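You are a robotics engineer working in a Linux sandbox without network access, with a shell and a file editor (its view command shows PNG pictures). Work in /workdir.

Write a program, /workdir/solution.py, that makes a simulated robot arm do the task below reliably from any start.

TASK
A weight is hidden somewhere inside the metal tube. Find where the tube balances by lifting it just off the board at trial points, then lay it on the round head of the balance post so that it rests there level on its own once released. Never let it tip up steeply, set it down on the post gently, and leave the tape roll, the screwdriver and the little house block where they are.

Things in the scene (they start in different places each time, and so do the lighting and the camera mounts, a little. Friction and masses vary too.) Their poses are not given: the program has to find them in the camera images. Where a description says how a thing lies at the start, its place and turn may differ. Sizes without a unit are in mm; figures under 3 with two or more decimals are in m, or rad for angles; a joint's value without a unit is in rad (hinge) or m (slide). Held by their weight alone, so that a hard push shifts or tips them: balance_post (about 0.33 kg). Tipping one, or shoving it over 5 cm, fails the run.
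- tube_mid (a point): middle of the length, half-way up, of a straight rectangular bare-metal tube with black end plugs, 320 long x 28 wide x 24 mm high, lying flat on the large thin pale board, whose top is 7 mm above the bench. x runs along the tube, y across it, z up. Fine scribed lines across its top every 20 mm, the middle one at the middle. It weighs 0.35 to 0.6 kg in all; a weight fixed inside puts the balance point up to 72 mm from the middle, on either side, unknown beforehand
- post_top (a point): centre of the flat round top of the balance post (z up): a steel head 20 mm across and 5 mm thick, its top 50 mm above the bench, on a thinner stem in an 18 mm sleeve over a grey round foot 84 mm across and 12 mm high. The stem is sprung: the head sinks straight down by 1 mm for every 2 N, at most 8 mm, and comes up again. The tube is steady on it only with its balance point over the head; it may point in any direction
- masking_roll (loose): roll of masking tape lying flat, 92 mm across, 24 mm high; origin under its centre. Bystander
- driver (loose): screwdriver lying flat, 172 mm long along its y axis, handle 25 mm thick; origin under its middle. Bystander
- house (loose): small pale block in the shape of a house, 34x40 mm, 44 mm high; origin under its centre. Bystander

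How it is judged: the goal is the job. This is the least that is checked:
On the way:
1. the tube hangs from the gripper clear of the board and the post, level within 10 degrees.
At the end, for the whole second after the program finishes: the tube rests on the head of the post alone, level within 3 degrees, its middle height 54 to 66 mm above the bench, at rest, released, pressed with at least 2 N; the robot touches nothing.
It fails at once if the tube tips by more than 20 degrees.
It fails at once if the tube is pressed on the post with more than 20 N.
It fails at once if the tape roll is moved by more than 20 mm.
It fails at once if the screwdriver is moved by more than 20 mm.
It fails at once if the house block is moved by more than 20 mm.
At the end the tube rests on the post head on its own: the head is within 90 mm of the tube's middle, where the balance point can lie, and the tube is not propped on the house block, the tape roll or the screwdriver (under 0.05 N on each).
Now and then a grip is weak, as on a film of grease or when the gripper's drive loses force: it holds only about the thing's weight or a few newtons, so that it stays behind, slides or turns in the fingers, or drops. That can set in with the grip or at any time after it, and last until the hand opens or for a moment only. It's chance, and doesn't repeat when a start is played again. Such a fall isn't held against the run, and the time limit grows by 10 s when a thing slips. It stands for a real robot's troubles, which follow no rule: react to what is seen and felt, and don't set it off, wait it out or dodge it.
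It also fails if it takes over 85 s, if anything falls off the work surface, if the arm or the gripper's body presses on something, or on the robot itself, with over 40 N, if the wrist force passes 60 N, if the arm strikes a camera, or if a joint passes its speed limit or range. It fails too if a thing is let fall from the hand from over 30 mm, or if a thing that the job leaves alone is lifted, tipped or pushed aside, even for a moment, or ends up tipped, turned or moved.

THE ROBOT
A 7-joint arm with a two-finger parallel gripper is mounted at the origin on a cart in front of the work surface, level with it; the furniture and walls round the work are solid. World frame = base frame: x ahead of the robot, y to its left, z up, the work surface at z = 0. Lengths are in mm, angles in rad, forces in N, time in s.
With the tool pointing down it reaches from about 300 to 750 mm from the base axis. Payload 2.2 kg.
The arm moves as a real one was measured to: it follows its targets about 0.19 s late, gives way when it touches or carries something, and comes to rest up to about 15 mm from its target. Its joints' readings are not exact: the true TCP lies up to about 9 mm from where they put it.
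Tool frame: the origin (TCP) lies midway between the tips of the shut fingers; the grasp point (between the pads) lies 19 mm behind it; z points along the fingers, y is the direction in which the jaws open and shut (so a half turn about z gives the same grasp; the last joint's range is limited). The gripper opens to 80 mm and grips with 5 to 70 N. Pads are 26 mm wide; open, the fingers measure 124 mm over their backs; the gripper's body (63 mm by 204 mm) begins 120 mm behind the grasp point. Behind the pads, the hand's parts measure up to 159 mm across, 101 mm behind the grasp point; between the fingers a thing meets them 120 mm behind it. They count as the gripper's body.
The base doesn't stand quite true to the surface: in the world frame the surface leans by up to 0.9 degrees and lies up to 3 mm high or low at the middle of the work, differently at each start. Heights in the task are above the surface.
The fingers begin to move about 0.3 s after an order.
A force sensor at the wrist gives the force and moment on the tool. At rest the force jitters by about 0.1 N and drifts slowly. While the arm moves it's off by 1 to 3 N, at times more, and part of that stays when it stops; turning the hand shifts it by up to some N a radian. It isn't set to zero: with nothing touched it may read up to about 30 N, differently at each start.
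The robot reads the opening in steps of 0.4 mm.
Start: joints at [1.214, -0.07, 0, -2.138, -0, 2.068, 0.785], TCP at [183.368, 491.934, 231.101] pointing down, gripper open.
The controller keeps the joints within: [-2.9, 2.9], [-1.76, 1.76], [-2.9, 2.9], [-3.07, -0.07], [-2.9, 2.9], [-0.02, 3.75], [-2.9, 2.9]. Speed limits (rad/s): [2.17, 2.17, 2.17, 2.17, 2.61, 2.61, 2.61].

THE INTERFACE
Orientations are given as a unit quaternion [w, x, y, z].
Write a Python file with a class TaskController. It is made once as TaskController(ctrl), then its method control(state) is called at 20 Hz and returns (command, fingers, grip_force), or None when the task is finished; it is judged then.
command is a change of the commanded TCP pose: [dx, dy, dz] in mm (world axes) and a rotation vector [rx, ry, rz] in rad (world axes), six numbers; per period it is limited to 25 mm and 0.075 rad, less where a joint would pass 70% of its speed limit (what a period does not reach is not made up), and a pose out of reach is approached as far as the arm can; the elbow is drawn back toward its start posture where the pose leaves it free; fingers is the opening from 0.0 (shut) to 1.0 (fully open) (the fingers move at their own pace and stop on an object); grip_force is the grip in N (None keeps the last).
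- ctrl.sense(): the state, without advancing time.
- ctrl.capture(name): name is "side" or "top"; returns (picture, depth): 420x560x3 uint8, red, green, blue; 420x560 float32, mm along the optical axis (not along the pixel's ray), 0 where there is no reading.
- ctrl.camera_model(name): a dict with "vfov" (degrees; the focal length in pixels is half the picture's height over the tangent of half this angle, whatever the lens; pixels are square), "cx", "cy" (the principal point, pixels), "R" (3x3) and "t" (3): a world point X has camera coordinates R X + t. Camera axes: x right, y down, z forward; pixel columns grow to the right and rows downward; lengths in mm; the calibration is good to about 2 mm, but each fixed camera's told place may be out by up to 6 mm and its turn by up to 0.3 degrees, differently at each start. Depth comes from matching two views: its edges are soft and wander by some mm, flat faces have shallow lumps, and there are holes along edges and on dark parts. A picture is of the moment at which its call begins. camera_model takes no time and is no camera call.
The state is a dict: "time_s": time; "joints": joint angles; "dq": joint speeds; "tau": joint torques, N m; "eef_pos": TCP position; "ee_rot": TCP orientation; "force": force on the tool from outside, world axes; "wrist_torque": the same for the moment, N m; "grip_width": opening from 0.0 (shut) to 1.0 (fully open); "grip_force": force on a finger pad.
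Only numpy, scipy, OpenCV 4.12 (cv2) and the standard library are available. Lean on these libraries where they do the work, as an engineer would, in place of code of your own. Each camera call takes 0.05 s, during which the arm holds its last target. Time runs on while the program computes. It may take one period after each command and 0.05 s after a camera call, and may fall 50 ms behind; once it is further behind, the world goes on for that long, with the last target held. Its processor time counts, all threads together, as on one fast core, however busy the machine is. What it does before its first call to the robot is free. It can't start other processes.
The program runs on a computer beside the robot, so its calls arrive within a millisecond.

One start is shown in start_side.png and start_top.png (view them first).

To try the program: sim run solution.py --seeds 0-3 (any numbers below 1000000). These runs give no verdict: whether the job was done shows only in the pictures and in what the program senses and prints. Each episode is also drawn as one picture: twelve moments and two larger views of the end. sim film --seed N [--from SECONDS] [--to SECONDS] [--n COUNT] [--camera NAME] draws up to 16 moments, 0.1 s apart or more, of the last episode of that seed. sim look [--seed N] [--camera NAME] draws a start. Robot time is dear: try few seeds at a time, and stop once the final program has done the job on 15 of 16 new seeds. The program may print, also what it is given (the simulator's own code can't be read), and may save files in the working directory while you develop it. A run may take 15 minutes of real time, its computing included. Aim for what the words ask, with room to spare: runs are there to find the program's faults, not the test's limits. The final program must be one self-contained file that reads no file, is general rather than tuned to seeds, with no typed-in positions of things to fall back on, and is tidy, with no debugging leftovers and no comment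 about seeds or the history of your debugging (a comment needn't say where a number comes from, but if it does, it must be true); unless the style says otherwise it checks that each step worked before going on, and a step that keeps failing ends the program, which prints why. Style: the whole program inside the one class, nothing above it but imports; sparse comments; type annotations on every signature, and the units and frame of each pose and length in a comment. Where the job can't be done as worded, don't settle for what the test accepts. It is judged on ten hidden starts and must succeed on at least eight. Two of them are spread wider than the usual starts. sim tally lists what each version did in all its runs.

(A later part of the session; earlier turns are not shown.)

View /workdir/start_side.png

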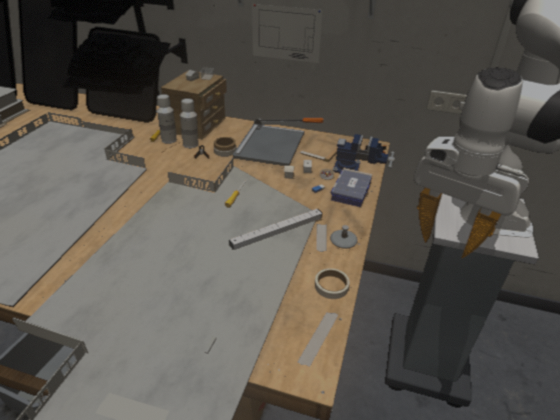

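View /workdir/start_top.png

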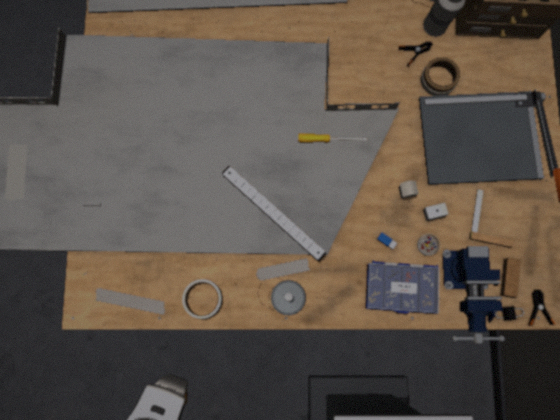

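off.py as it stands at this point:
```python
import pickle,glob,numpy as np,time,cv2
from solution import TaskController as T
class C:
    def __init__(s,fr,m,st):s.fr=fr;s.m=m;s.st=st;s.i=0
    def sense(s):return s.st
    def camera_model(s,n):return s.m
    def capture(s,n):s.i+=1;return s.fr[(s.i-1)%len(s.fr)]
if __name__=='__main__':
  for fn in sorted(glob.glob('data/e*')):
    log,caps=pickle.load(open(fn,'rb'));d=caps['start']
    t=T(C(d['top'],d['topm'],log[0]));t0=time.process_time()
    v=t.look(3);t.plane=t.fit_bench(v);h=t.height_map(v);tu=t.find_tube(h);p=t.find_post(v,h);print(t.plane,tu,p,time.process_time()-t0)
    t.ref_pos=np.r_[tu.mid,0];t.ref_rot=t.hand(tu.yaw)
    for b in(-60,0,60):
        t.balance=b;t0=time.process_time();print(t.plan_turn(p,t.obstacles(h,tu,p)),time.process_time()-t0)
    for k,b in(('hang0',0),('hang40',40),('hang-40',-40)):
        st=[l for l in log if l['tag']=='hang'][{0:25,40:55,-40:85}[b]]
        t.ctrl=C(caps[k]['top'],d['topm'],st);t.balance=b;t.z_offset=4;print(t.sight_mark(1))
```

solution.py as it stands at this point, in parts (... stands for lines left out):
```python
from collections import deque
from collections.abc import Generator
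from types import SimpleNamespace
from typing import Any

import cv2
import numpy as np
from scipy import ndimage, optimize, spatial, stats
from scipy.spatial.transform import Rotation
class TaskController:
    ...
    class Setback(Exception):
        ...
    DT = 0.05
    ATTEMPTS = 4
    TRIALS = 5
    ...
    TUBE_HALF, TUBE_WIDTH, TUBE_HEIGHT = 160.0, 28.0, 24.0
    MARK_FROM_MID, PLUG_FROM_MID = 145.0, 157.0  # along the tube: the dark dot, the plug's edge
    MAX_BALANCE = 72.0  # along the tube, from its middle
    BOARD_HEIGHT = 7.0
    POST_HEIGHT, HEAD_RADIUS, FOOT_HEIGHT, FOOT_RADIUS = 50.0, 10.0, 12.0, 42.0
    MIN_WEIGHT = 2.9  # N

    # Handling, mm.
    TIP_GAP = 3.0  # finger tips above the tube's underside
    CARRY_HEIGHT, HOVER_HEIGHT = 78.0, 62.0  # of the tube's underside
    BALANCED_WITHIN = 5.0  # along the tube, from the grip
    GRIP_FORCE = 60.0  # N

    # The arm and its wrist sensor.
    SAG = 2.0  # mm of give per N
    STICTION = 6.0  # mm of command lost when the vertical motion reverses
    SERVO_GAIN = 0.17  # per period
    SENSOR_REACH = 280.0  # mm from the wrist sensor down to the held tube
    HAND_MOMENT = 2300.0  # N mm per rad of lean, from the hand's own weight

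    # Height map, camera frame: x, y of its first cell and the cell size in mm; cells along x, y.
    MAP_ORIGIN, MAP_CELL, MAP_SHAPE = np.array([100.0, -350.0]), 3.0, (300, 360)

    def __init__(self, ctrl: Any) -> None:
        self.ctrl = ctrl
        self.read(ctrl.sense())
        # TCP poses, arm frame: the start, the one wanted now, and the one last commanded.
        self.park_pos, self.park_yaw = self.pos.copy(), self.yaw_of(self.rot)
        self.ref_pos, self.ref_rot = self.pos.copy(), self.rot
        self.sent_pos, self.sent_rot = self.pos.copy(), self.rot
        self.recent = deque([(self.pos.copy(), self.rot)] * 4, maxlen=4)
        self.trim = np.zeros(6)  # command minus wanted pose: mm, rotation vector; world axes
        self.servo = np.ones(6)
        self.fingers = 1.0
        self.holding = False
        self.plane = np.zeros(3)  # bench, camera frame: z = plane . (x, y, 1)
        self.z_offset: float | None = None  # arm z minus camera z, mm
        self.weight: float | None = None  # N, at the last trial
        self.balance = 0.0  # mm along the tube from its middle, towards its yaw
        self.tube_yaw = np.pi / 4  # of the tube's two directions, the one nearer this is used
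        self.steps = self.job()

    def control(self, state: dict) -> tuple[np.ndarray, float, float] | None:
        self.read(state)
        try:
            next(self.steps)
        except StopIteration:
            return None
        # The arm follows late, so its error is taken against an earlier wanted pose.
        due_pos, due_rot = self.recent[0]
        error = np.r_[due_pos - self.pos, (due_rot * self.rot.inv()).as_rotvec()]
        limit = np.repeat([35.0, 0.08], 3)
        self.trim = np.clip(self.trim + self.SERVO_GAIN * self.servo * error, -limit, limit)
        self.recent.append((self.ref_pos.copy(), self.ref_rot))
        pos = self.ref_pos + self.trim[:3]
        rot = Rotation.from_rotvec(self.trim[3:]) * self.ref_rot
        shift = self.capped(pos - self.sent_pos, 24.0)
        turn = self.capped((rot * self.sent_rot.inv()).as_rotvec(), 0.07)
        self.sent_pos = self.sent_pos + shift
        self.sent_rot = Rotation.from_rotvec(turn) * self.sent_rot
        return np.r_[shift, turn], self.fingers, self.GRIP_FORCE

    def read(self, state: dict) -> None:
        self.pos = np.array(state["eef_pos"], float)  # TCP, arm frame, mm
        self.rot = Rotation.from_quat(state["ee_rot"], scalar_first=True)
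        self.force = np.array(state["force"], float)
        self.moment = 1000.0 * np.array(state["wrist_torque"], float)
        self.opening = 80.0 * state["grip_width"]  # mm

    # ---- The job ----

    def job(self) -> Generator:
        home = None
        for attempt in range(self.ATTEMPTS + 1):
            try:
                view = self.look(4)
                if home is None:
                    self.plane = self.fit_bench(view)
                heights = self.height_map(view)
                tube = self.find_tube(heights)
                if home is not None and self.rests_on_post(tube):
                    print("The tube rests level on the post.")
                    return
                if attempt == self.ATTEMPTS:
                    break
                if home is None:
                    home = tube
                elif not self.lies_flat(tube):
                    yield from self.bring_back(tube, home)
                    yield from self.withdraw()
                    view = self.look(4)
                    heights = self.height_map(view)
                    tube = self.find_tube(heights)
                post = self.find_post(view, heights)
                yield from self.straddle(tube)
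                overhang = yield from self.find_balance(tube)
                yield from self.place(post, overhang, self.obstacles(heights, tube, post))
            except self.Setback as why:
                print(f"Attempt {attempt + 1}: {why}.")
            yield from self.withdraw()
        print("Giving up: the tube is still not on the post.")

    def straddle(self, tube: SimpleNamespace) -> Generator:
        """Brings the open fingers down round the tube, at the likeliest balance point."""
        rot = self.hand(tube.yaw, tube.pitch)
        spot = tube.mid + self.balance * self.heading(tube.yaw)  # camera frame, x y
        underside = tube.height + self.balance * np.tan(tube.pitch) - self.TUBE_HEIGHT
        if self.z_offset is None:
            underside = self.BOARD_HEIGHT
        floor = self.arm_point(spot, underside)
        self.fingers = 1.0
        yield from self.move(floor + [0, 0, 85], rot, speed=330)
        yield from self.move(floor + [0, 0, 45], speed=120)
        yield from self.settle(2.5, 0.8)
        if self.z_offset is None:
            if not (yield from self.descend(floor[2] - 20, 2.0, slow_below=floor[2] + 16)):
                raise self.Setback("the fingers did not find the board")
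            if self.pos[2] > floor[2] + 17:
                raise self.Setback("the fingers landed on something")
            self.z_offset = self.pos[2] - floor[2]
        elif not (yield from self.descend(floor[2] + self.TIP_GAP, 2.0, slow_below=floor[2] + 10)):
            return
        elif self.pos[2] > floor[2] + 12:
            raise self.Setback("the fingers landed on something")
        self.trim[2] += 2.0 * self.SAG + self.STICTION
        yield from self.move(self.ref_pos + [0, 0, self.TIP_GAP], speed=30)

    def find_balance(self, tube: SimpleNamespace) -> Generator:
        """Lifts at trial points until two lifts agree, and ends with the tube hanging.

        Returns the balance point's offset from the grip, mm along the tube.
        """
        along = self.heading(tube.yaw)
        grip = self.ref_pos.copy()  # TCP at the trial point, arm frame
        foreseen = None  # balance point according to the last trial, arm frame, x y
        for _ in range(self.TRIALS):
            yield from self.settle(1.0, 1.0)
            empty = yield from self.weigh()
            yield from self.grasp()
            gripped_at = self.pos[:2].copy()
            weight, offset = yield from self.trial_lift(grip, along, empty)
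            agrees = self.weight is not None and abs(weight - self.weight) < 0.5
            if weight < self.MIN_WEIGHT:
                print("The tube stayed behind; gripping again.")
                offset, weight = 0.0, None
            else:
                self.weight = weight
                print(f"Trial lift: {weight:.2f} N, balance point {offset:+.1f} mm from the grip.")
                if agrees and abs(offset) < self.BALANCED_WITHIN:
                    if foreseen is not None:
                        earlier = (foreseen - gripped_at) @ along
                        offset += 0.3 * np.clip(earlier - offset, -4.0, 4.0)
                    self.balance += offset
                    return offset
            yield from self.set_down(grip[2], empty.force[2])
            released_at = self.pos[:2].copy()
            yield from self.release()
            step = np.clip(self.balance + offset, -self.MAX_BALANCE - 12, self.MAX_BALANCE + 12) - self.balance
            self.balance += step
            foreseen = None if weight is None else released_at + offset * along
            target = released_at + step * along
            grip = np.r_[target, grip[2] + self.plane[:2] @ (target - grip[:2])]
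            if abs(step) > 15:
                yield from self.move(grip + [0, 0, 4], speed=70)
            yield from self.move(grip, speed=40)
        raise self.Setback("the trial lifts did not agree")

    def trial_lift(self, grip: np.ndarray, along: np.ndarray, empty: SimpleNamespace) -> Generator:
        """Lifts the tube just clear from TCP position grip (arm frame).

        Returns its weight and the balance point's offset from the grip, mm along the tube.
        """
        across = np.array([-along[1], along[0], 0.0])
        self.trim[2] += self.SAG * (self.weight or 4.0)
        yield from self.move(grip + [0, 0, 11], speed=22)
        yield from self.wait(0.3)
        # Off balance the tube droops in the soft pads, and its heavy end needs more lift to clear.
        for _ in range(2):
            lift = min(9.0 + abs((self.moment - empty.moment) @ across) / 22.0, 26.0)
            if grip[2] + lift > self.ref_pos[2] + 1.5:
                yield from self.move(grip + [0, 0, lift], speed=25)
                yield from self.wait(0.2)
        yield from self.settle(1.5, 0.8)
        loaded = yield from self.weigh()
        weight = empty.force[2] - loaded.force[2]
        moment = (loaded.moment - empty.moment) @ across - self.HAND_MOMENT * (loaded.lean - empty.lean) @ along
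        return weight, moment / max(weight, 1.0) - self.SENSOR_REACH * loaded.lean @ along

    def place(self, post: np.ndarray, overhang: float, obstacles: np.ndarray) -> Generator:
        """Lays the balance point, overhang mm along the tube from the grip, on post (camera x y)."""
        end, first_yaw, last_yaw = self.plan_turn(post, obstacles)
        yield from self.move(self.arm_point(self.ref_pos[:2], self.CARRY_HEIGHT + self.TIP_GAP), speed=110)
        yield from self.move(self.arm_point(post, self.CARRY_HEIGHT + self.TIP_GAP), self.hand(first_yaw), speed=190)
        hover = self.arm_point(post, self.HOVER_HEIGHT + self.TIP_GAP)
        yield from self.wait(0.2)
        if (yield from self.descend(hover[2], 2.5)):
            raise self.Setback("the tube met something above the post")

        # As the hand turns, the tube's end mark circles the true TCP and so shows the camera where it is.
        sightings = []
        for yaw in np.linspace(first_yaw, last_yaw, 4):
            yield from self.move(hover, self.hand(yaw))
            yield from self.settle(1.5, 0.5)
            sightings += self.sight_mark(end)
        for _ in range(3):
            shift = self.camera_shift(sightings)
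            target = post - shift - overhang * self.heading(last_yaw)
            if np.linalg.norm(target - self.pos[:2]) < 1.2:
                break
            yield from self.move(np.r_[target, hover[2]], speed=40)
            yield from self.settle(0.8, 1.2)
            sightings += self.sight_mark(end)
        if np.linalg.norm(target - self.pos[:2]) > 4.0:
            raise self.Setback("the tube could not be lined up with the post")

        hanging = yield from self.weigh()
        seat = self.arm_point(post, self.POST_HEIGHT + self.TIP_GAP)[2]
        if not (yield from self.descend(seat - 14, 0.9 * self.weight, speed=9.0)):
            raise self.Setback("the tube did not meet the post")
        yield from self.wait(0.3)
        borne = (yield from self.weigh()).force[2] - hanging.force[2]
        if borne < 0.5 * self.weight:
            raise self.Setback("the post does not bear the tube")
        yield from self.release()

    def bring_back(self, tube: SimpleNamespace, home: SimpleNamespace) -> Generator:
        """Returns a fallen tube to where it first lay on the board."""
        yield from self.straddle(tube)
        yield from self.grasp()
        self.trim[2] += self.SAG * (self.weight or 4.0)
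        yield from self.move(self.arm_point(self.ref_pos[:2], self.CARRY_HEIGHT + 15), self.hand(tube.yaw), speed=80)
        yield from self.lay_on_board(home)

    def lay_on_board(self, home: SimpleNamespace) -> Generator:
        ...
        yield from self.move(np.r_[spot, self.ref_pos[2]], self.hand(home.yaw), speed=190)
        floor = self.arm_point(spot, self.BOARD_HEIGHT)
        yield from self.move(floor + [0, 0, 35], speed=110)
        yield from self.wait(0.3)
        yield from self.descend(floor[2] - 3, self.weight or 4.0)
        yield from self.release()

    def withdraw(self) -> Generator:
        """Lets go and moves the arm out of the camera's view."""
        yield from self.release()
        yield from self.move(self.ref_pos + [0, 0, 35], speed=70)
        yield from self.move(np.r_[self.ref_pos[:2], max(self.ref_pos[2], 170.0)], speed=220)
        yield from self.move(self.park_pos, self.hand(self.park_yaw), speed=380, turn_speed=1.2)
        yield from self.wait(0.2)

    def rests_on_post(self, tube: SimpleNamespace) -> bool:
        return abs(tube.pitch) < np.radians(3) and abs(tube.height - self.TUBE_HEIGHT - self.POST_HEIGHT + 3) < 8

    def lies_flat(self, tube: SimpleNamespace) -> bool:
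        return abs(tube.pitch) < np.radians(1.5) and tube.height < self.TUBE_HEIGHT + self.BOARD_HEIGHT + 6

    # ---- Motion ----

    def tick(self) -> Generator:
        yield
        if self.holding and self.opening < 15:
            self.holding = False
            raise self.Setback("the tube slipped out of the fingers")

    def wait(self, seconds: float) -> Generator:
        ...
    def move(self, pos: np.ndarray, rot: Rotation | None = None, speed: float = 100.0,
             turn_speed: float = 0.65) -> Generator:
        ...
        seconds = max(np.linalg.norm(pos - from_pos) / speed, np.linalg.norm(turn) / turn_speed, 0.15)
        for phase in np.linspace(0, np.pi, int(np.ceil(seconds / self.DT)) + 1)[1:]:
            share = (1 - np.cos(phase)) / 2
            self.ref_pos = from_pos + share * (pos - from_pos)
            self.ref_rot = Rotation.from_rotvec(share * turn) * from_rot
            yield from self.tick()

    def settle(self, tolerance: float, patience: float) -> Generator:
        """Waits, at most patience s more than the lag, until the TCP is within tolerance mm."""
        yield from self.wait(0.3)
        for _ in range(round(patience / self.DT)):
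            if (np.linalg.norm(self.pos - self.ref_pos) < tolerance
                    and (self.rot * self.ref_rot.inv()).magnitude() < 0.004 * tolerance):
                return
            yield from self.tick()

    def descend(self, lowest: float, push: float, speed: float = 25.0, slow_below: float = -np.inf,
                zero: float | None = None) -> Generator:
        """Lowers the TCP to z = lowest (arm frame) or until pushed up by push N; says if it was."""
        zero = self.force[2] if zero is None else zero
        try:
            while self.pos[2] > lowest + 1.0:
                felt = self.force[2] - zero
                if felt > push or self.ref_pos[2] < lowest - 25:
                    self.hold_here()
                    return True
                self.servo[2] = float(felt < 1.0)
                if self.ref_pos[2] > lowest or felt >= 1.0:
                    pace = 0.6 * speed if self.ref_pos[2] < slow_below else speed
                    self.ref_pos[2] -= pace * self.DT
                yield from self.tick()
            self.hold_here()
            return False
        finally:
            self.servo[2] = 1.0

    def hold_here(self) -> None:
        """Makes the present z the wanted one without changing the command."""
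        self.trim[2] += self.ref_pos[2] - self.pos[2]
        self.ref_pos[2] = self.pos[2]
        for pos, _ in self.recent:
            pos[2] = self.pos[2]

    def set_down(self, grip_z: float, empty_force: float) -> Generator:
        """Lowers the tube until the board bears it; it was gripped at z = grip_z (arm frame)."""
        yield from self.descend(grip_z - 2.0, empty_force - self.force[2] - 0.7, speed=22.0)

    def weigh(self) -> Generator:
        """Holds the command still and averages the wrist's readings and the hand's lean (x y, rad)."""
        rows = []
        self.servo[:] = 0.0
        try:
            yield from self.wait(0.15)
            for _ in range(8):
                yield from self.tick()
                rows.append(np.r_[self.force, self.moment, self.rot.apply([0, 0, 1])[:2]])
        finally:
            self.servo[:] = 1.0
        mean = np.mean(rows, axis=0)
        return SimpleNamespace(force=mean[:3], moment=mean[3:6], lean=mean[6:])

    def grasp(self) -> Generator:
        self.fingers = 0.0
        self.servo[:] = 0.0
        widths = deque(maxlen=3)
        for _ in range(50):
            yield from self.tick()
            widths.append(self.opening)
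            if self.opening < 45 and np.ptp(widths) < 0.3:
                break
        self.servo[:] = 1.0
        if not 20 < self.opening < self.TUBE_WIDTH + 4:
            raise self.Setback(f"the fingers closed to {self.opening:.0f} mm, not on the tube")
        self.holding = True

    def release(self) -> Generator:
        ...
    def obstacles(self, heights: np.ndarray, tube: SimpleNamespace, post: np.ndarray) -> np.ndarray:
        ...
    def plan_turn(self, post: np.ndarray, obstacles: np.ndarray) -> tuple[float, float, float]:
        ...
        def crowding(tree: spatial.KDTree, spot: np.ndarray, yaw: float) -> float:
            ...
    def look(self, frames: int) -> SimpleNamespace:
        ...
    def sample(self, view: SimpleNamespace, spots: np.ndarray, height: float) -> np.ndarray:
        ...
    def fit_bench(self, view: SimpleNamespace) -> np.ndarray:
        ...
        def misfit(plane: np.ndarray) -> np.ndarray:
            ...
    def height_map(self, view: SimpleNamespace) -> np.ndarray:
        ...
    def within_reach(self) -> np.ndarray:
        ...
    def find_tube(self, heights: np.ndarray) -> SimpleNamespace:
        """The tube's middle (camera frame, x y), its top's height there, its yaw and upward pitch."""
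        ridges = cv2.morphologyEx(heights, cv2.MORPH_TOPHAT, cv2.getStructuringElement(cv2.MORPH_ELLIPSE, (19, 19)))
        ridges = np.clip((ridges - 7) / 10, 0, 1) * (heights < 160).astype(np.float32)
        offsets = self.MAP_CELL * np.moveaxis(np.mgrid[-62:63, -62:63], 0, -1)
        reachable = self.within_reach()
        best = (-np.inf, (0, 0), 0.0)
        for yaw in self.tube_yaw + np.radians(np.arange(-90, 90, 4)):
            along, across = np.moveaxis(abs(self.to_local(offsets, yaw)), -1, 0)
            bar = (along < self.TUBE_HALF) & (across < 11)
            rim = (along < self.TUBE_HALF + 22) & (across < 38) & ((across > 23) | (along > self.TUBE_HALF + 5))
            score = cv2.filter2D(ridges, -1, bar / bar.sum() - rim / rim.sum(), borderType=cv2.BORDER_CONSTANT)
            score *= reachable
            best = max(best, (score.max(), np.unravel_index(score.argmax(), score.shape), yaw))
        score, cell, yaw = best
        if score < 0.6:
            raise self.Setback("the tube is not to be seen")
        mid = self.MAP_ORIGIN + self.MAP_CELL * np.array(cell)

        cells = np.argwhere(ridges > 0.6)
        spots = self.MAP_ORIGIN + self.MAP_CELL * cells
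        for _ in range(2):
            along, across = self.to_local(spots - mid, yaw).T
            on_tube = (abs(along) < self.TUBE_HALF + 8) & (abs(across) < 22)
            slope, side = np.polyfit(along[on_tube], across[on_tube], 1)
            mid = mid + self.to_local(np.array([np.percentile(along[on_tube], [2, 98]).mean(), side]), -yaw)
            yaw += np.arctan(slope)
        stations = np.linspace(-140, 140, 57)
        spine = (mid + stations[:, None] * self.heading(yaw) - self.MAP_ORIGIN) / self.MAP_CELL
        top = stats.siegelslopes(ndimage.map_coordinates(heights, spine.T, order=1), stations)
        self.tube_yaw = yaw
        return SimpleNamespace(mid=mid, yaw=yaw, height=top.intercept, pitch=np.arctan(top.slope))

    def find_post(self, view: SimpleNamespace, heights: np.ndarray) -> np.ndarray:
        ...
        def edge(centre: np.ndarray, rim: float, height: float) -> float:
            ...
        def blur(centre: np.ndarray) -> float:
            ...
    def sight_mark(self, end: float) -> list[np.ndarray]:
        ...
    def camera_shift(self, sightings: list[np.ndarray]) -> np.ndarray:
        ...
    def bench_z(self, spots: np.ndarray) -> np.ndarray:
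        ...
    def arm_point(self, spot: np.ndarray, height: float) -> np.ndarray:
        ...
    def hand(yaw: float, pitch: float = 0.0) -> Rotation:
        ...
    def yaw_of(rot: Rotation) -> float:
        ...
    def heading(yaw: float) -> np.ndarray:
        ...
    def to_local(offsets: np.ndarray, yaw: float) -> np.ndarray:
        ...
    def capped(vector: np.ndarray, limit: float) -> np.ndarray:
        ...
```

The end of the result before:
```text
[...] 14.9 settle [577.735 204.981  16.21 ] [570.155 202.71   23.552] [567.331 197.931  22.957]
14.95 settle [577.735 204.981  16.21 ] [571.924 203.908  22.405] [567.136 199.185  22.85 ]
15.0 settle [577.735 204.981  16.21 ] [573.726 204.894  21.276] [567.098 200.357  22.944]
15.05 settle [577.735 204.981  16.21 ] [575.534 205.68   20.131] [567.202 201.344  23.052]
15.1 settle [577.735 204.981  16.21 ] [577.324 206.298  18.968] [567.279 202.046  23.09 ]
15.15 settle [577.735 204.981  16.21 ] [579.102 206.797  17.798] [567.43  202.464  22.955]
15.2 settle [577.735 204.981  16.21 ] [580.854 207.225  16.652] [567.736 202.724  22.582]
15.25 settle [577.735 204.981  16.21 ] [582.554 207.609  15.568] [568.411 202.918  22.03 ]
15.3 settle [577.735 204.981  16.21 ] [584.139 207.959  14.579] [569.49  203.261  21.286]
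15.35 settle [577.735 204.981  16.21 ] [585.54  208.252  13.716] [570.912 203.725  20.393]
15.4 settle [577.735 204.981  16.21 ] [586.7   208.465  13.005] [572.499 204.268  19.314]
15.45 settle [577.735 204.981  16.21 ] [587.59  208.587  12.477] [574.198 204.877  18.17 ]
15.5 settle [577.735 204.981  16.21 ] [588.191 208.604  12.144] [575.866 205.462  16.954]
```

```bash
cd /workdir; cat > chk.py <<'E'
import pickle,glob,numpy as np,cv2,sys,os
from solution import TaskController as T
from off import C
np.set_printoptions(precision=1,suppress=True,linewidth=200)
rows=[]
for fn in sys.argv[1:]:
    log,caps,m,ev=pickle.load(open(fn,'rb'));fr=[(c[1],c[2].astype(np.float32)) for c in caps]
    t=T(C(fr[:4],m,log[0]));v=t.look(4);t.plane=t.fit_bench(v);h=t.height_map(v);tu=t.find_tube(h);p=t.find_post(v,h)
    loc=.5*np.moveaxis(np.mgrid[-100:100,-100:100],0,-1); a=t.sample(v,p+loc,50);cv2.circle(a,(100,100),20,(255,0,0))
    t.ctrl=C(fr[-4:],m,log[0]);v=t.look(4);h=t.height_map(v);tu=t.find_tube(h)
    loc=.5*np.moveaxis(np.mgrid[-100:100,-500:500],0,-1)[...,::-1]; S=p+t.to_local(loc,-tu.yaw)
    b=t.sample(v,S,71.5);cv2.circle(b,(500,100),20,(255,0,0))
    hh=cv2.remap(h,((S-t.MAP_ORIGIN)/3)[...,::-1].astype(np.float32),None,1)
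    for e in(-160,160):cv2.line(b,(int(500+2*(e+t.to_local(tu.mid-p,tu.yaw)[0])),0),(int(500+2*(e+t.to_local(tu.mid-p,tu.yaw)[0])),199),(0,255,0))
    rows.append(np.hstack([a,b,cv2.resize(np.dstack([hh*2.5]*3),(500,200))]))
cv2.imwrite('b.png',np.clip(np.vstack(rows)[...,::-1]*1.2,0,255).astype(np.uint8))
E
python3 chk.py data/r74036.pkl data/r22023.pkl data/r5518.pkl
```

View /workdir/b.png

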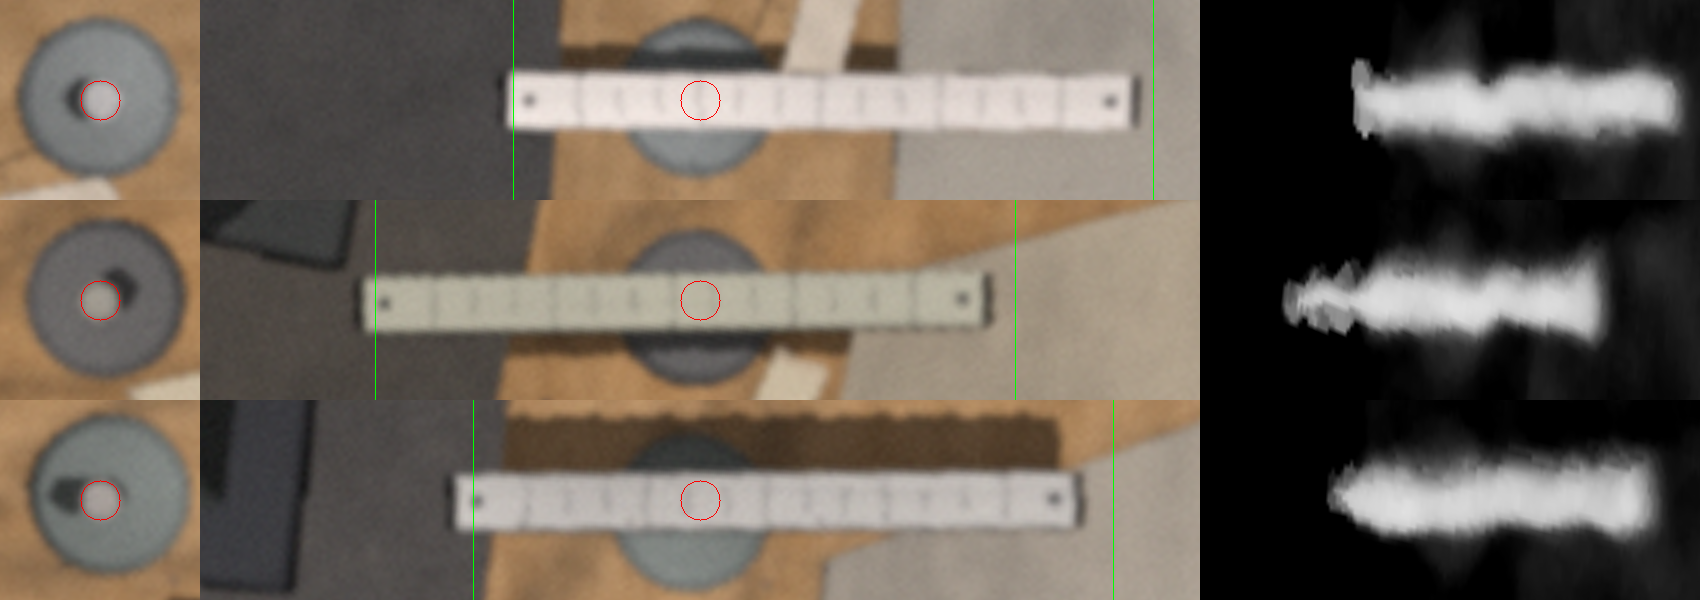

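```bash
cd /workdir; python3 - <<'E'
s=open('solution.py').read()
def rep(a,b):
    global s
    assert s.count(a)==1,(s.count(a),a); s=s.replace(a,b)
def between(a,b,new):
    global s
    i=s.index(a);j=s.index(b,i);s=s[:i]+new+s[j:]
rep("TIP_GAP = 3.0","TIP_GAP = 4.0")
between("    SAG = 2.0","    HAND_MOMENT",'''    DELAY, FOLLOW = 4, 0.45  # the arm's lag: dead time in periods, then the share made up per period
    SERVO_GAIN = 0.3  # per period
    SENSOR_REACH = 300.0  # mm from the point that moments refer to down to the held tube
''')
rep("        self.recent = deque([(self.pos.copy(), self.rot)] * 4, maxlen=4)\n",
"""        # Where the commands would have put an arm without sag and friction, and those still on their way.
        self.due_pos, self.due_rot = self.pos.copy(), self.rot
        self.in_flight = deque([(self.pos.copy(), self.rot)] * self.DELAY, maxlen=self.DELAY)
""")
rep("        self.servo = np.ones(6)\n","        self.servo = np.ones(6)  # which parts of the trim may change\n")
between("        # The arm follows late","        pos = self.ref_pos + self.trim",'''        pos, rot = self.in_flight[0]
        self.due_pos += self.FOLLOW * (pos - self.due_pos)
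        self.due_rot = Rotation.from_rotvec(self.FOLLOW * (rot * self.due_rot.inv()).as_rotvec()) * self.due_rot
        give = np.r_[self.due_pos - self.pos, (self.due_rot * self.rot.inv()).as_rotvec()]
        limit = np.repeat([35.0, 0.08], 3)
        self.trim = np.clip(self.trim + self.SERVO_GAIN * self.servo * (give - self.trim), -limit, limit)

''')
rep("        return np.r_[shift, turn]","        self.in_flight.append((self.sent_pos, self.sent_rot))\n        return np.r_[shift, turn]")
between("    def job(","    def trial_lift",'''    def job(self) -> Generator:
        home = post = None
        for attempt in range(self.ATTEMPTS + 1):
            try:
                view = self.look(4)
                if home is None:
                    self.plane = self.fit_bench(view)
                heights = self.height_map(view)
                tube = self.find_tube(heights)
                if post is not None and self.rests_on(post, tube):
                    print("The tube rests level on the post.")
                    return
                if attempt == self.ATTEMPTS:
                    break
                if home is None:
                    home = tube
                elif not self.lies_near(home, tube):
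                    yield from self.bring_back(tube, home)
                    yield from self.withdraw()
                    view = self.look(4)
                    heights = self.height_map(view)
                    tube = self.find_tube(heights)
                post = self.find_post(view, heights)
                yield from self.straddle(tube, pitch=0.0)
                overhang = yield from self.find_balance(tube)
                yield from self.place(post, overhang, self.obstacles(heights, tube, post))
            except self.Setback as why:
                print(f"Attempt {attempt + 1}: {why}.")
                if self.holding:
                    with suppress(self.Setback):
                        yield from self.lay_on_board(home)
            yield from self.withdraw()
        print("Giving up: the tube is still not on the post.")

    def straddle(self, tube: SimpleNamespace, pitch: float) -> Generator:
        """Brings the open fingers down round the tube, at the likeliest balance point."""
        spot = tube.mid + self.balance * np.cos(pitch) * self.heading(tube.yaw)  # camera frame, x y
        underside = tube.height + self.balance * np.sin(pitch) - self.TUBE_HEIGHT if pitch else self.BOARD_HEIGHT
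        floor = self.arm_point(spot, underside)
        self.fingers = 1.0
        yield from self.move(floor + [0, 0, 90], self.hand(tube.yaw, pitch), speed=270, turn_speed=0.9)
        yield from self.move(floor + [0, 0, 48], speed=90)
        yield from self.settle(2.5, 0.8)
        # The first time, the finger tips touch the board to learn its z in the arm frame.
        feeling = self.z_offset is None
        if (yield from self.descend(floor[2] + (-20 if feeling else self.TIP_GAP), 2.0, speed=22)):
            if self.pos[2] > floor[2] + (17 if feeling else 12):
                raise self.Setback("the fingers landed on something")
            if feeling:
                self.z_offset = self.pos[2] - floor[2]
            yield from self.move(self.ref_pos + [0, 0, self.TIP_GAP], speed=30)
        elif feeling:
            raise self.Setback("the fingers did not find the board")

    def find_balance(self, tube: SimpleNamespace) -> Generator:
        """Lifts at trial points until the tube hangs balanced with the weight it had the lift before.

        Ends with the tube hanging, and returns the balance point's offset from the grip, mm along the tube.
        """
        along = self.heading(tube.yaw)
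        grip = self.ref_pos.copy()  # TCP at the trial point, arm frame
        foreseen = None  # balance point according to the last trial, arm frame, x y
        for _ in range(self.TRIALS):
            yield from self.settle(1.2, 1.8)
            empty = yield from self.weigh()
            self.empty_force = empty.force[2]
            yield from self.grasp()
            gripped_at = self.pos[:2].copy()
            weight, offset = yield from self.trial_lift(grip, along, empty)
            lifted = weight > self.MIN_WEIGHT
            if lifted:
                print(f"Trial lift: {weight:.2f} N, balance point {offset:+.1f} mm from the grip.")
                # A tube that has turned in the fingers and leans on the board also feels balanced, but light.
                agrees = abs(weight - self.weight) < 0.5
                self.weight = weight
                if agrees and abs(offset) < self.BALANCED_WITHIN:
                    if foreseen is not None:
                        offset += 0.3 * np.clip((foreseen - gripped_at) @ along - offset, -4.0, 4.0)
                    self.balance += offset
                    return offset
            else:
                print("The tube stayed behind; gripping again.")
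                offset = 0.0
            yield from self.descend(grip[2] - 2.5, -0.7, speed=20, zero=self.empty_force)
            foreseen = self.pos[:2] + offset * along
            step = np.clip(self.balance + offset, -self.MAX_BALANCE - 15, self.MAX_BALANCE + 15) - self.balance
            target = self.pos[:2] + step * along
            self.balance += step
            yield from self.release()
            grip = np.r_[target, grip[2] + self.plane[:2] @ (target - grip[:2])]
            if abs(step) > 8:
                yield from self.move(self.ref_pos + [0, 0, 10], speed=30)
                yield from self.move(grip + [0, 0, 10], speed=60)
            yield from self.move(grip, speed=20)
            if not lifted:
                foreseen = None
        raise self.Setback("the trial lifts did not agree")

''')
rep("        self.weight: float | None = None  # N, at the last trial\n","        self.weight = 0.0  # N, at the last trial\n        self.empty_force = 0.0  # z force read with the hand empty\n")
rep("        self.trim[2] += self.SAG * (self.weight or 4.0)\n        yield from self.move(grip + [0, 0, 11], speed=22)\n        yield from self.wait(0.3)","        yield from self.move(grip + [0, 0, 10], speed=25)\n        yield from self.wait(0.7)")
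rep("/ 22.0, 26.0)","/ 35.0, 22.0)")
rep("yield from self.settle(1.5, 0.8)\n        loaded","yield from self.settle(1.5, 1.2)\n        loaded")
between("        if (yield from self.descend(hover[2], 2.5))","        # As the hand",'''        if (yield from self.descend(hover[2], 2.5)):
            # The tube has slid down in the fingers and meets the post early.
            hover[2] = self.pos[2] + self.HOVER_HEIGHT - self.POST_HEIGHT

''')
between("        hanging = yield","    def withdraw",'''        # If the tube has sunk onto the head already, the wrist no longer reads its hanging weight.
        hanging = min((yield from self.weigh()).force[2], self.empty_force - 0.7 * self.weight)
        seat = self.arm_point(post, self.POST_HEIGHT + self.TIP_GAP)[2]
        if not (yield from self.descend(seat - 14, 0.9 * self.weight, speed=8.0, zero=hanging)):
            raise self.Setback("the post does not bear the tube")
        yield from self.release()

    def bring_back(self, tube: SimpleNamespace, home: SimpleNamespace) -> Generator:
        """Returns a fallen tube to where it first lay on the board."""
        yield from self.straddle(tube, tube.pitch)
        yield from self.grasp()
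        yield from self.lay_on_board(home)

    def lay_on_board(self, home: SimpleNamespace) -> Generator:
        """Carries the held tube to its first place and sets it down."""
        spot = home.mid + self.balance * self.heading(home.yaw)  # camera frame, x y
        floor = self.arm_point(spot, self.BOARD_HEIGHT)
        if np.linalg.norm(spot - self.pos[:2]) > 30 or (self.rot * self.hand(home.yaw).inv()).magnitude() > 0.1:
            high = self.arm_point(self.ref_pos[:2], self.CARRY_HEIGHT + 15)
            yield from self.move(high, self.hand(self.yaw_of(self.ref_rot)), speed=70, turn_speed=0.4)
            yield from self.move(np.r_[spot, high[2]], self.hand(home.yaw), speed=190)
            yield from self.move(floor + [0, 0, 35], speed=90)
            yield from self.wait(0.4)
        yield from self.descend(floor[2] - 3, max(self.weight - 0.7, self.MIN_WEIGHT))

''')
rep("speed=380, turn_speed=1.2","speed=280, turn_speed=0.9")
between("    def rests_on_post","    # ---- Motion",'''    def rests_on(self, post: np.ndarray, tube: SimpleNamespace) -> bool:
        along, across = self.to_local(post - tube.mid, tube.yaw)
        top = self.POST_HEIGHT + self.TUBE_HEIGHT - 0.5 * self.weight  # the head sinks 0.5 mm per N
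        return (abs(along) < self.TUBE_HALF and abs(across) < self.TUBE_WIDTH
                and abs(tube.pitch) < np.radians(4) and abs(tube.height - top) < 8)

    def lies_near(self, home: SimpleNamespace, tube: SimpleNamespace) -> bool:
        return (np.linalg.norm(tube.mid - home.mid) < 80 and abs(tube.height - home.height) < 4
                and abs(tube.pitch - home.pitch) < np.radians(2))

''')
between("    def settle(","    def weigh(",'''    def settle(self, tolerance: float, patience: float) -> Generator:
        """Waits, at most patience s more than the lag, until the TCP stays within tolerance mm."""
        yield from self.wait(0.2)
        steady = 0
        for _ in range(round(patience / self.DT)):
            close = (np.linalg.norm(self.pos - self.ref_pos) < tolerance
                     and (self.rot * self.ref_rot.inv()).magnitude() < 0.004 * tolerance)
            steady = steady + 1 if close else 0
            if steady == 3:
                return
            yield from self.tick()

    def descend(self, lowest: float, push: float, speed: float = 25.0, zero: float | None = None) -> Generator:
        """Lowers the TCP to z = lowest (arm frame), or until the z force exceeds zero by push; says if it did."""
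        start = np.median(self.lately)
        zero = start if zero is None else zero
        pressed = 0
        try:
            while pressed < 4 and self.pos[2] > lowest + 1.0:
                if self.ref_pos[2] < self.pos[2] - 30:
                    raise self.Setback("the arm does not go down")
                touching = self.force[2] - start > 1.0
                pressed = pressed + 1 if self.force[2] - zero > push else 0
                self.servo[2] = not (touching or pressed)
                if not pressed and (touching or self.ref_pos[2] > lowest):
                    self.ref_pos[2] -= speed * self.DT * (0.6 if touching else 1.0)
                yield from self.tick()
        finally:
            self.servo[2] = 1.0
            self.trim[2] += self.ref_pos[2] - self.pos[2]
            self.ref_pos[2] = self.pos[2]
        return pressed > 0

''')
rep("        self.read(ctrl.sense())\n","        self.lately = deque(maxlen=5)  # the last z forces\n        self.read(ctrl.sense())\n")
rep('''        self.moment = 1000''','''        self.lately.append(self.force[2])
        self.moment = 1000''')
rep("if not 20 < self.opening","if not 18 < self.opening")
rep("        if self.holding and self.opening < 15:\n","        if self.holding:\n            self.tube_yaw = self.yaw_of(self.rot)\n        if self.holding and self.opening < 15:\n")
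rep("if score < 0.6:","if score < 0.4:")
rep("        self.tube_yaw = yaw\n        return SimpleNamespace(mid=mid, yaw=yaw, height=top.intercept, pitch=np.arctan(top.slope))",
"""        pitch = np.arctan(top.slope)
        last_joint = np.pi / 4 + np.arctan2(mid[1], mid[0]) - yaw
        if abs(last_joint) > 2.3:
            yaw, pitch, self.balance = yaw + np.copysign(np.pi, last_joint), -pitch, -self.balance
        self.tube_yaw = yaw
        return SimpleNamespace(mid=mid, yaw=yaw, height=top.intercept, pitch=pitch)""")
rep("from types","from contextlib import suppress\nfrom types")
open('solution.py','w').write(s)
E
python3 mkdev.py; sim run dev.py --seeds 3-6
```

```text
seed 3: ran (38.02 s, 0.57 s of it while the program computed)
  peaks (forces smoothed over 0.04 s; joint_speed as a share of its limit): {'wrist_N': 5.83, 'joint_speed': 0.52}
  printed:
    0.0 tube [605.41 313.92] yaw 42.7 h 30.3 pitch 0.0
    post [445.01 157.53]
    Trial lift: 4.55 N, balance point +7.0 mm from the grip.
    13.5 release err [-1.65 -0.82  0.  ] h 10.7
    Trial lift: 4.51 N, balance point +0.2 mm from the grip.
    19.5 plan 1.0 [ 42.74 -17.26] bal 7.0 zoff 4.0
    26.8 shift [-4.44 -3.56] arm (141.1+0.3j) res [0.21 0.29 0.03 0.12]
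    28.5 shift [-4.25 -3.31] arm (140.8+0.2j) res [0.14 0.26 0.11 0.36 0.35]
    32.9 release err [1.12 0.27 0.  ] h 48.8
    36.3 tube [455.53 153.46] yaw -17.6 h 69.3 pitch 0.0
    The tube rests level on the post.
    file r67665
seed 4: ran (40.13 s, 0.57 s of it while the program computed)
  peaks (forces smoothed over 0.04 s; joint_speed as a share of its limit): {'wrist_N': 6.53, 'joint_speed': 0.58}
  printed:
    0.0 tube [613.53 336.16] yaw 52.6 h 28.6 pitch -0.6
    post [412.4  256.05]
    Trial lift: 5.05 N, balance point +18.0 mm from the grip.
    13.8 release err [-1.16 -0.84  0.  ] h 10.8
    Trial lift: 5.21 N, balance point -1.5 mm from the grip.
    20.9 plan 1.0 [52.63 -7.37] bal 16.7 zoff 0.4
    28.3 shift [-10.62   3.69] arm (124.3-0.2j) res [0.02 0.16 0.26 0.12]
    30.2 shift [-10.74   3.92] arm (124.3-0.5j) res [0.06 0.15 0.31 0.22 0.3 ]
    35.2 release err [0.61 0.31 0.  ] h 48.5
    38.4 tube [404.79 256.9 ] yaw -7.5 h 68.7 pitch 1.0
    The tube rests level on the post.
    file r167509
seed 5: ran (39.21 s, 0.56 s of it while the program computed)
  peaks (forces smoothed over 0.04 s; joint_speed as a share of its limit): {'wrist_N': 5.68, 'joint_speed': 0.57}
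  printed:
    0.0 tube [631.77 294.97] yaw 41.3 h 28.8 pitch 0.1
    post [399.04 218.35]
    Trial lift: 4.39 N, balance point +11.2 mm from the grip.
    13.6 release err [-1.48 -0.64  0.  ] h 10.2
    Trial lift: 4.46 N, balance point -0.3 mm from the grip.
    20.7 plan 1.0 [ 41.3 -18.7] bal 10.7 zoff 9.8
    27.8 shift [-5.07  2.22] arm (131.6-0.4j) res [0.08 0.1  0.32 0.2 ]
    29.5 shift [-5.06  1.86] arm (131.8-0.1j) res [0.15 0.07 0.49 0.1  0.41]
    34.0 release err [1.01 0.27 0.  ] h 49.5
    37.5 tube [390.95 217.4 ] yaw -17.6 h 67.2 pitch 1.8
    The tube rests level on the post.
    file r33825
seed 6: ran (39.92 s, 0.57 s of it while the program computed)
  peaks (forces smoothed over 0.04 s; joint_speed as a share of its limit): {'wrist_N': 6.16, 'joint_speed': 0.49}
  printed:
    0.0 tube [612.29 283.25] yaw 61.3 h 27.9 pitch -0.1
    post [416.48 235.41]
    Trial lift: 4.94 N, balance point -17.4 mm from the grip.
    14.2 release err [-0.18 -0.49  0.  ] h 10.9
    Trial lift: 4.87 N, balance point +0.2 mm from the grip.
    22.4 plan 1.0 [61.31  1.31] bal -17.0 zoff 2.1
    29.1 shift [-4.08 -0.78] arm (160.6+0.1j) res [0.15 0.27 0.09 0.03]
    30.7 shift [-4.06 -0.77] arm (160.5+0.2j) res [0.16 0.27 0.08 0.01 0.03]
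    35.2 release err [0.77 0.51 0.  ] h 50.9
    38.2 tube [446.56 235.99] yaw 1.1 h 70.0 pitch -0.4
    The tube rests level on the post.
    file r76109
seed 3 drawn, picture: /workdir/pics/film_11_3.png
seed 4 drawn, picture: /workdir/pics/film_11_4.png
seed 5 drawn, picture: /workdir/pics/film_11_5.png
seed 6 drawn, picture: /workdir/pics/film_11_6.png
4 run
```

```bash
cd /workdir; python3 pl.py data/r167509.pkl a.png; cat > st.py <<'E'
import pickle,glob,numpy as np,sys,os
np.set_printoptions(precision=2,suppress=True,linewidth=200)
A=[];B=[]
for fn in sorted(glob.glob('data/r*'),key=os.path.getmtime):
    log,caps,m,ev=pickle.load(open(fn,'rb'));W=[e for e in ev if e[0]=='weigh'];o=[];emp=[]
    for e in W:
        u=np.array([np.cos(e[4]),np.sin(e[4])]);n=np.array([-u[1],u[0]]);r=e[5]
        if not e[2]: e0=r;emp.append(r);y=e[4];continue
        w=e0['force'][2]-r['force'][2]
        if abs(e[4]-y)>.2:o.append('| hover W %.2f'%w);continue
        dM=r['moment']-e0['moment'];dl=r['lean']-e0['lean']
        lat=(-dM[:2]@u-2300*dl@n)/w-300*r['lean']@n
        o.append('W %.2f lat %.1f dlean %.2f'%(w,lat,np.degrees(dl@u)))
    for a,b in zip(emp,emp[1:]):
        dM=b['moment']-a['moment'];dl=b['lean']-a['lean'];A+=[dl[0],dl[1]];B+=[dM[1],-dM[0]]
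    print(fn,*o)
A=np.array(A);B=np.array(B);k=A@B/(A@A);print(k,(B-k*A).std(),np.degrees(A),B)
E
python3 st.py
```

View /workdir/a.png

```text
data/r22023.pkl W 5.14 lat 4.0 dlean -0.50 W 5.08 lat 3.5 dlean -0.21 | hover W 5.00 | hover W -0.43
data/r74036.pkl W 4.66 lat 4.6 dlean -0.38 W 4.74 lat 4.5 dlean -0.34 | hover W 4.84 | hover W 0.05
data/r5518.pkl W 4.02 lat 4.6 dlean -0.06 W 4.28 lat 4.3 dlean -0.59 | hover W 4.02 | hover W -0.29
data/r67665.pkl W 4.55 lat 7.1 dlean -0.51 W 4.51 lat 7.7 dlean -0.23 | hover W 4.59
data/r76109.pkl W 4.94 lat 3.1 dlean -0.35 W 4.87 lat 2.3 dlean -0.06 | hover W 4.84
data/r167509.pkl W 5.05 lat 3.5 dlean -0.49 W 5.21 lat 4.1 dlean -0.09 | hover W 5.34
data/r33825.pkl W 4.39 lat 2.6 dlean -0.42 W 4.46 lat 2.5 dlean -0.12 | hover W 4.35
2129.3787932976475 4.036609727592428 [-0.31 -0.15  0.22  0.05  0.41  0.28 -0.34 -0.18 -0.39 -0.2  -0.4  -0.22 -0.33 -0.16] [-11.79  -3.26  20.5   -1.81  14.13  10.86 -12.29  -7.4  -14.99  -7.84 -17.76  -3.11  -6.    -5.4 ]
```

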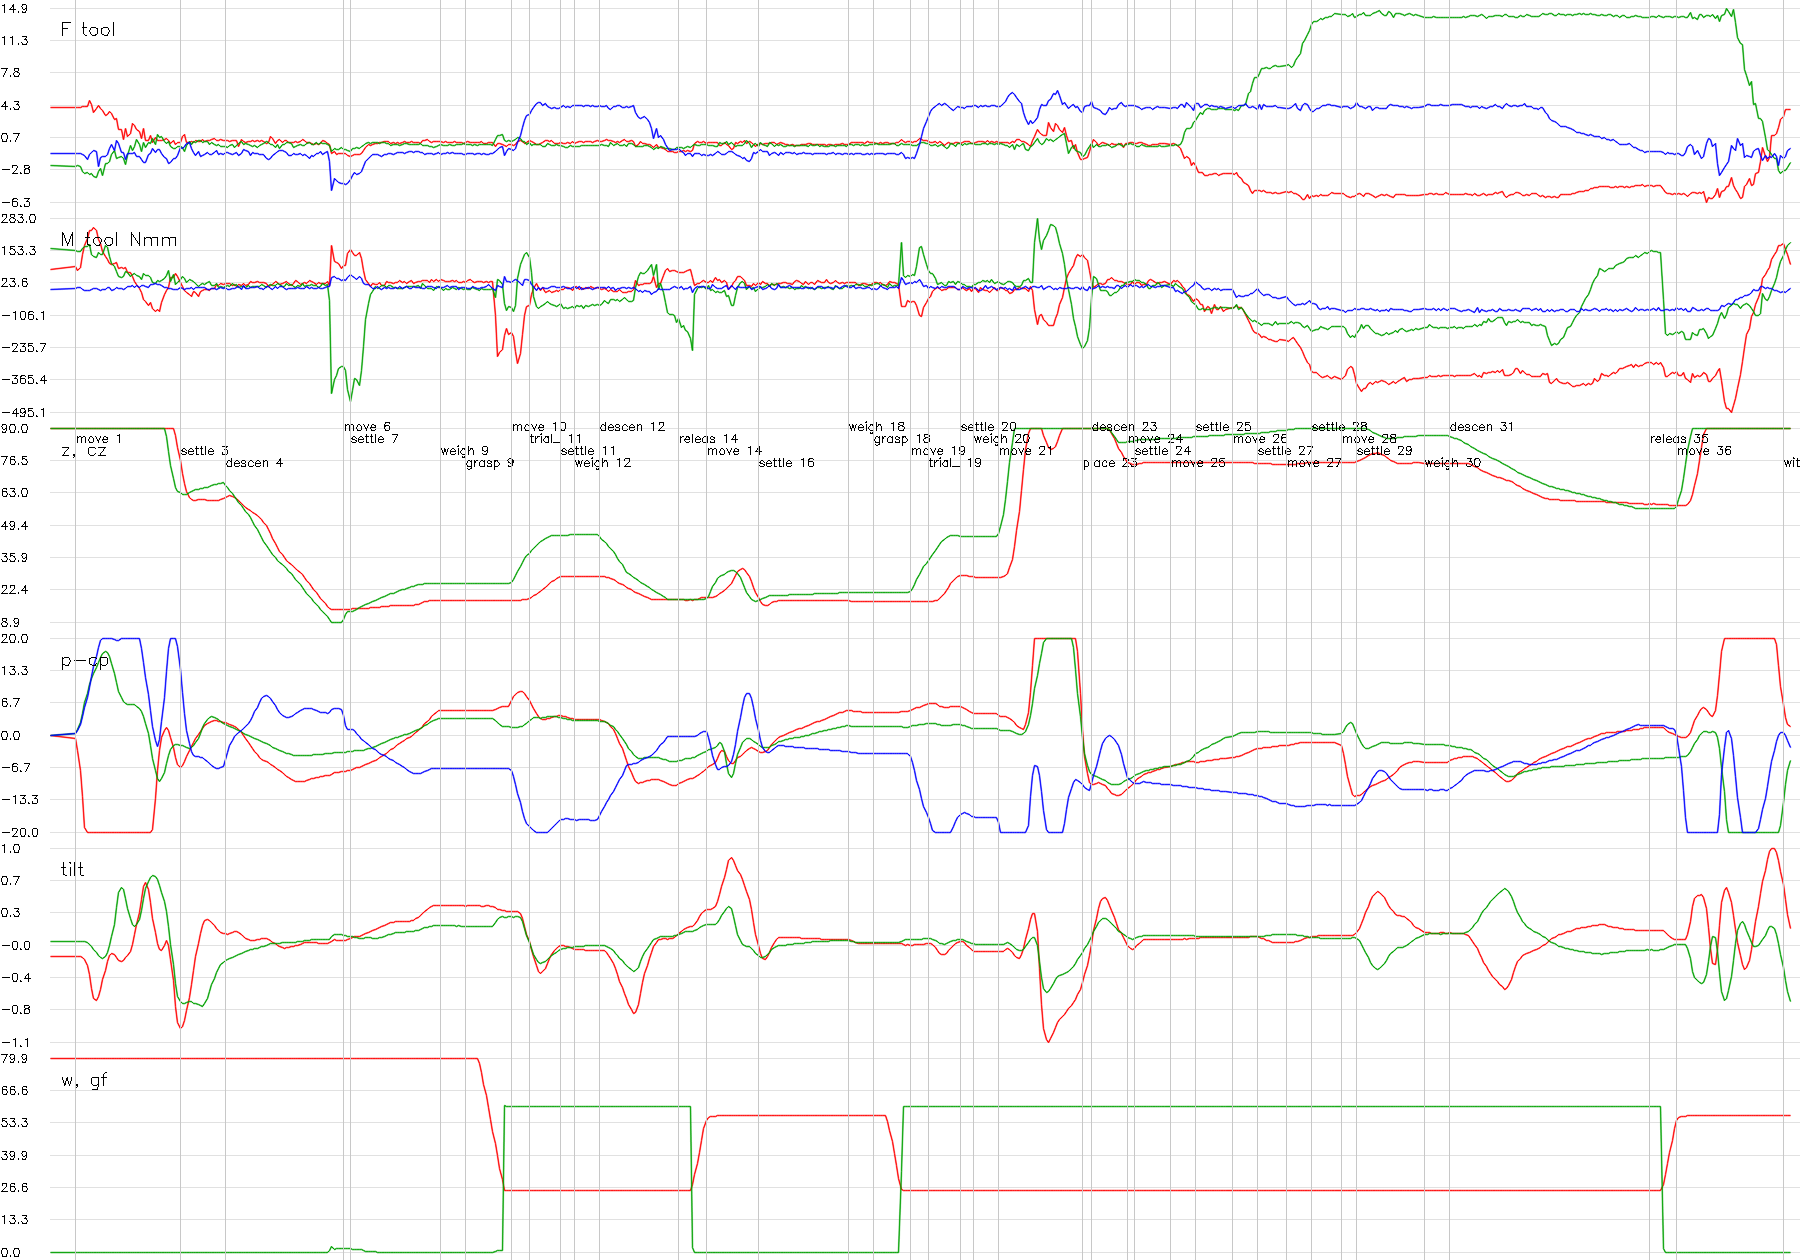

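```bash
cd /workdir; cat > x1.txt <<'E'
    def job(s):
        v=s.look(4);s.plane=s.fit_bench(v);tube=s.find_tube(s.height_map(v))
        yield from s.straddle(tube,0.)
        off=yield from s.find_balance(tube)
        P=s.ref_pos.copy(); Y=[tube.yaw+a for a in np.radians([0,60,120,180])]
        def tour():
            o=[]
            yield from s.move(P+[0,0,70],speed=70)
            for y in Y:
                yield from s.move(P+[0,0,70],s.hand(y),turn_speed=1.);yield from s.settle(1,1.);o.append((yield from s.weigh()))
            return o
        def vec(l,e):
            w=e.force[2]-l.force[2];dM=l.moment-e.moment
            return w,(np.array([dM[1],-dM[0]])-2300*(l.lean-e.lean))/w-300*l.lean
        L=yield from tour()
        yield from s.move(P+[0,0,70],s.hand(Y[2]),turn_speed=1.);yield from s.move(P+[0,0,70],s.hand(Y[0]),turn_speed=1.)
        yield from s.move(P+[0,0,10],speed=60); yield from s.wait(.5)
        yield from s.descend(P[2]-13,-.7,speed=20,zero=s.empty_force); g=np.r_[s.pos[:2],P[2]-10]; yield from s.release()
        E=yield from tour()
        for y,l,e in zip(Y,L,E):
            w,r=vec(l,e);print('yaw %.0f W %.2f world'%(np.degrees(y),w),r,'tool',s.to_local(r,y))
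        s.fingers=1.
        for k in range(2):
            yield from s.move(g+[0,0,15],speed=60);yield from s.move(g,speed=20);yield from s.settle(1,1.8)
            e=yield from s.weigh();yield from s.grasp();at=s.pos[:2]-g[:2]
            yield from s.move(g+[0,0,11],speed=25);yield from s.wait(.7);yield from s.settle(1,1.5);l=yield from s.weigh()
            w,r=vec(l,e);print('flipped W %.2f'%w,'tube frame',s.to_local(r,Y[0]),'grip at',s.to_local(at,Y[0]))
            yield from s.descend(g[2]-2.5,-.7,speed=20,zero=e.force[2]);g[:2]=s.pos[:2];yield from s.release()
E
python3 mkdev.py x1.txt; sim run dev.py --seeds 5; sim run dev.py --seeds 3
```

```text
seed 5: ran (68.43 s, 0.23 s of it while the program computed)
  peaks (forces smoothed over 0.04 s; joint_speed as a share of its limit): {'wrist_N': 8.53, 'joint_speed': 0.52}
  printed:
    0.0 tube [631.77 294.97] yaw 41.3 h 28.8 pitch 0.1
    Trial lift: 4.33 N, balance point +11.5 mm from the grip.
    13.5 release err [-1.45 -0.64  0.  ] h 10.2
    Trial lift: 4.42 N, balance point -2.8 mm from the grip.
    37.5 release err [-1.22 -0.5   0.  ] h 10.6
    yaw 41 W 4.55 world [-4.56  0.92] tool [-2.82  3.7 ]
    yaw 101 W 4.40 world [-7.42  4.37] tool [5.74 6.42]
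    yaw 161 W 4.59 world [-9.39  0.53] tool [9.07 2.51]
    yaw 221 W 4.51 world [-9.64 -4.41] tool [10.15 -3.05]
    flipped W 4.59 tube frame [0.66 3.01] grip at [0.18 0.03]
    57.2 release err [-1.55 -0.82  0.  ] h 9.9
    flipped W 4.48 tube frame [2.53 1.84] grip at [-1.31  0.32]
    66.5 release err [-2.45 -1.23  0.  ] h 11.8
    file r33825
seed 5 drawn, picture: /workdir/pics/film_12_5.png
1 run
seed 3: ran (67.57 s, 0.27 s of it while the program computed)
  peaks (forces smoothed over 0.04 s; joint_speed as a share of its limit): {'wrist_N': 5.86, 'joint_speed': 0.53}
  printed:
    0.0 tube [605.41 313.92] yaw 42.7 h 30.3 pitch 0.0
    Trial lift: 4.55 N, balance point +6.4 mm from the grip.
    13.5 release err [-1.66 -0.8   0.  ] h 10.7
    Trial lift: 4.48 N, balance point +0.8 mm from the grip.
    36.0 release err [-0.89 -0.53  0.  ] h 10.5
    yaw 43 W 4.58 world [-5.58  5.85] tool [-0.13  8.08]
    yaw 103 W 4.58 world [-9.14  5.46] tool [7.34 7.71]
    yaw 163 W 4.62 world [-14.3    3.39] tool [14.66  1.  ]
    yaw 223 W 4.53 world [-14.29  -2.27] tool [12.04 -8.04]
    flipped W 4.81 tube frame [-0.24  6.65] grip at [-0.05  0.03]
    55.5 release err [-1.14 -0.63  0.  ] h 10.8
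    flipped W 4.57 tube frame [1.42 7.62] grip at [-0.78  0.16]
    65.7 release err [-1.22 -0.67  0.  ] h 10.9
    file r67665
seed 3 drawn, picture: /workdir/pics/film_13_3.png
1 run
```

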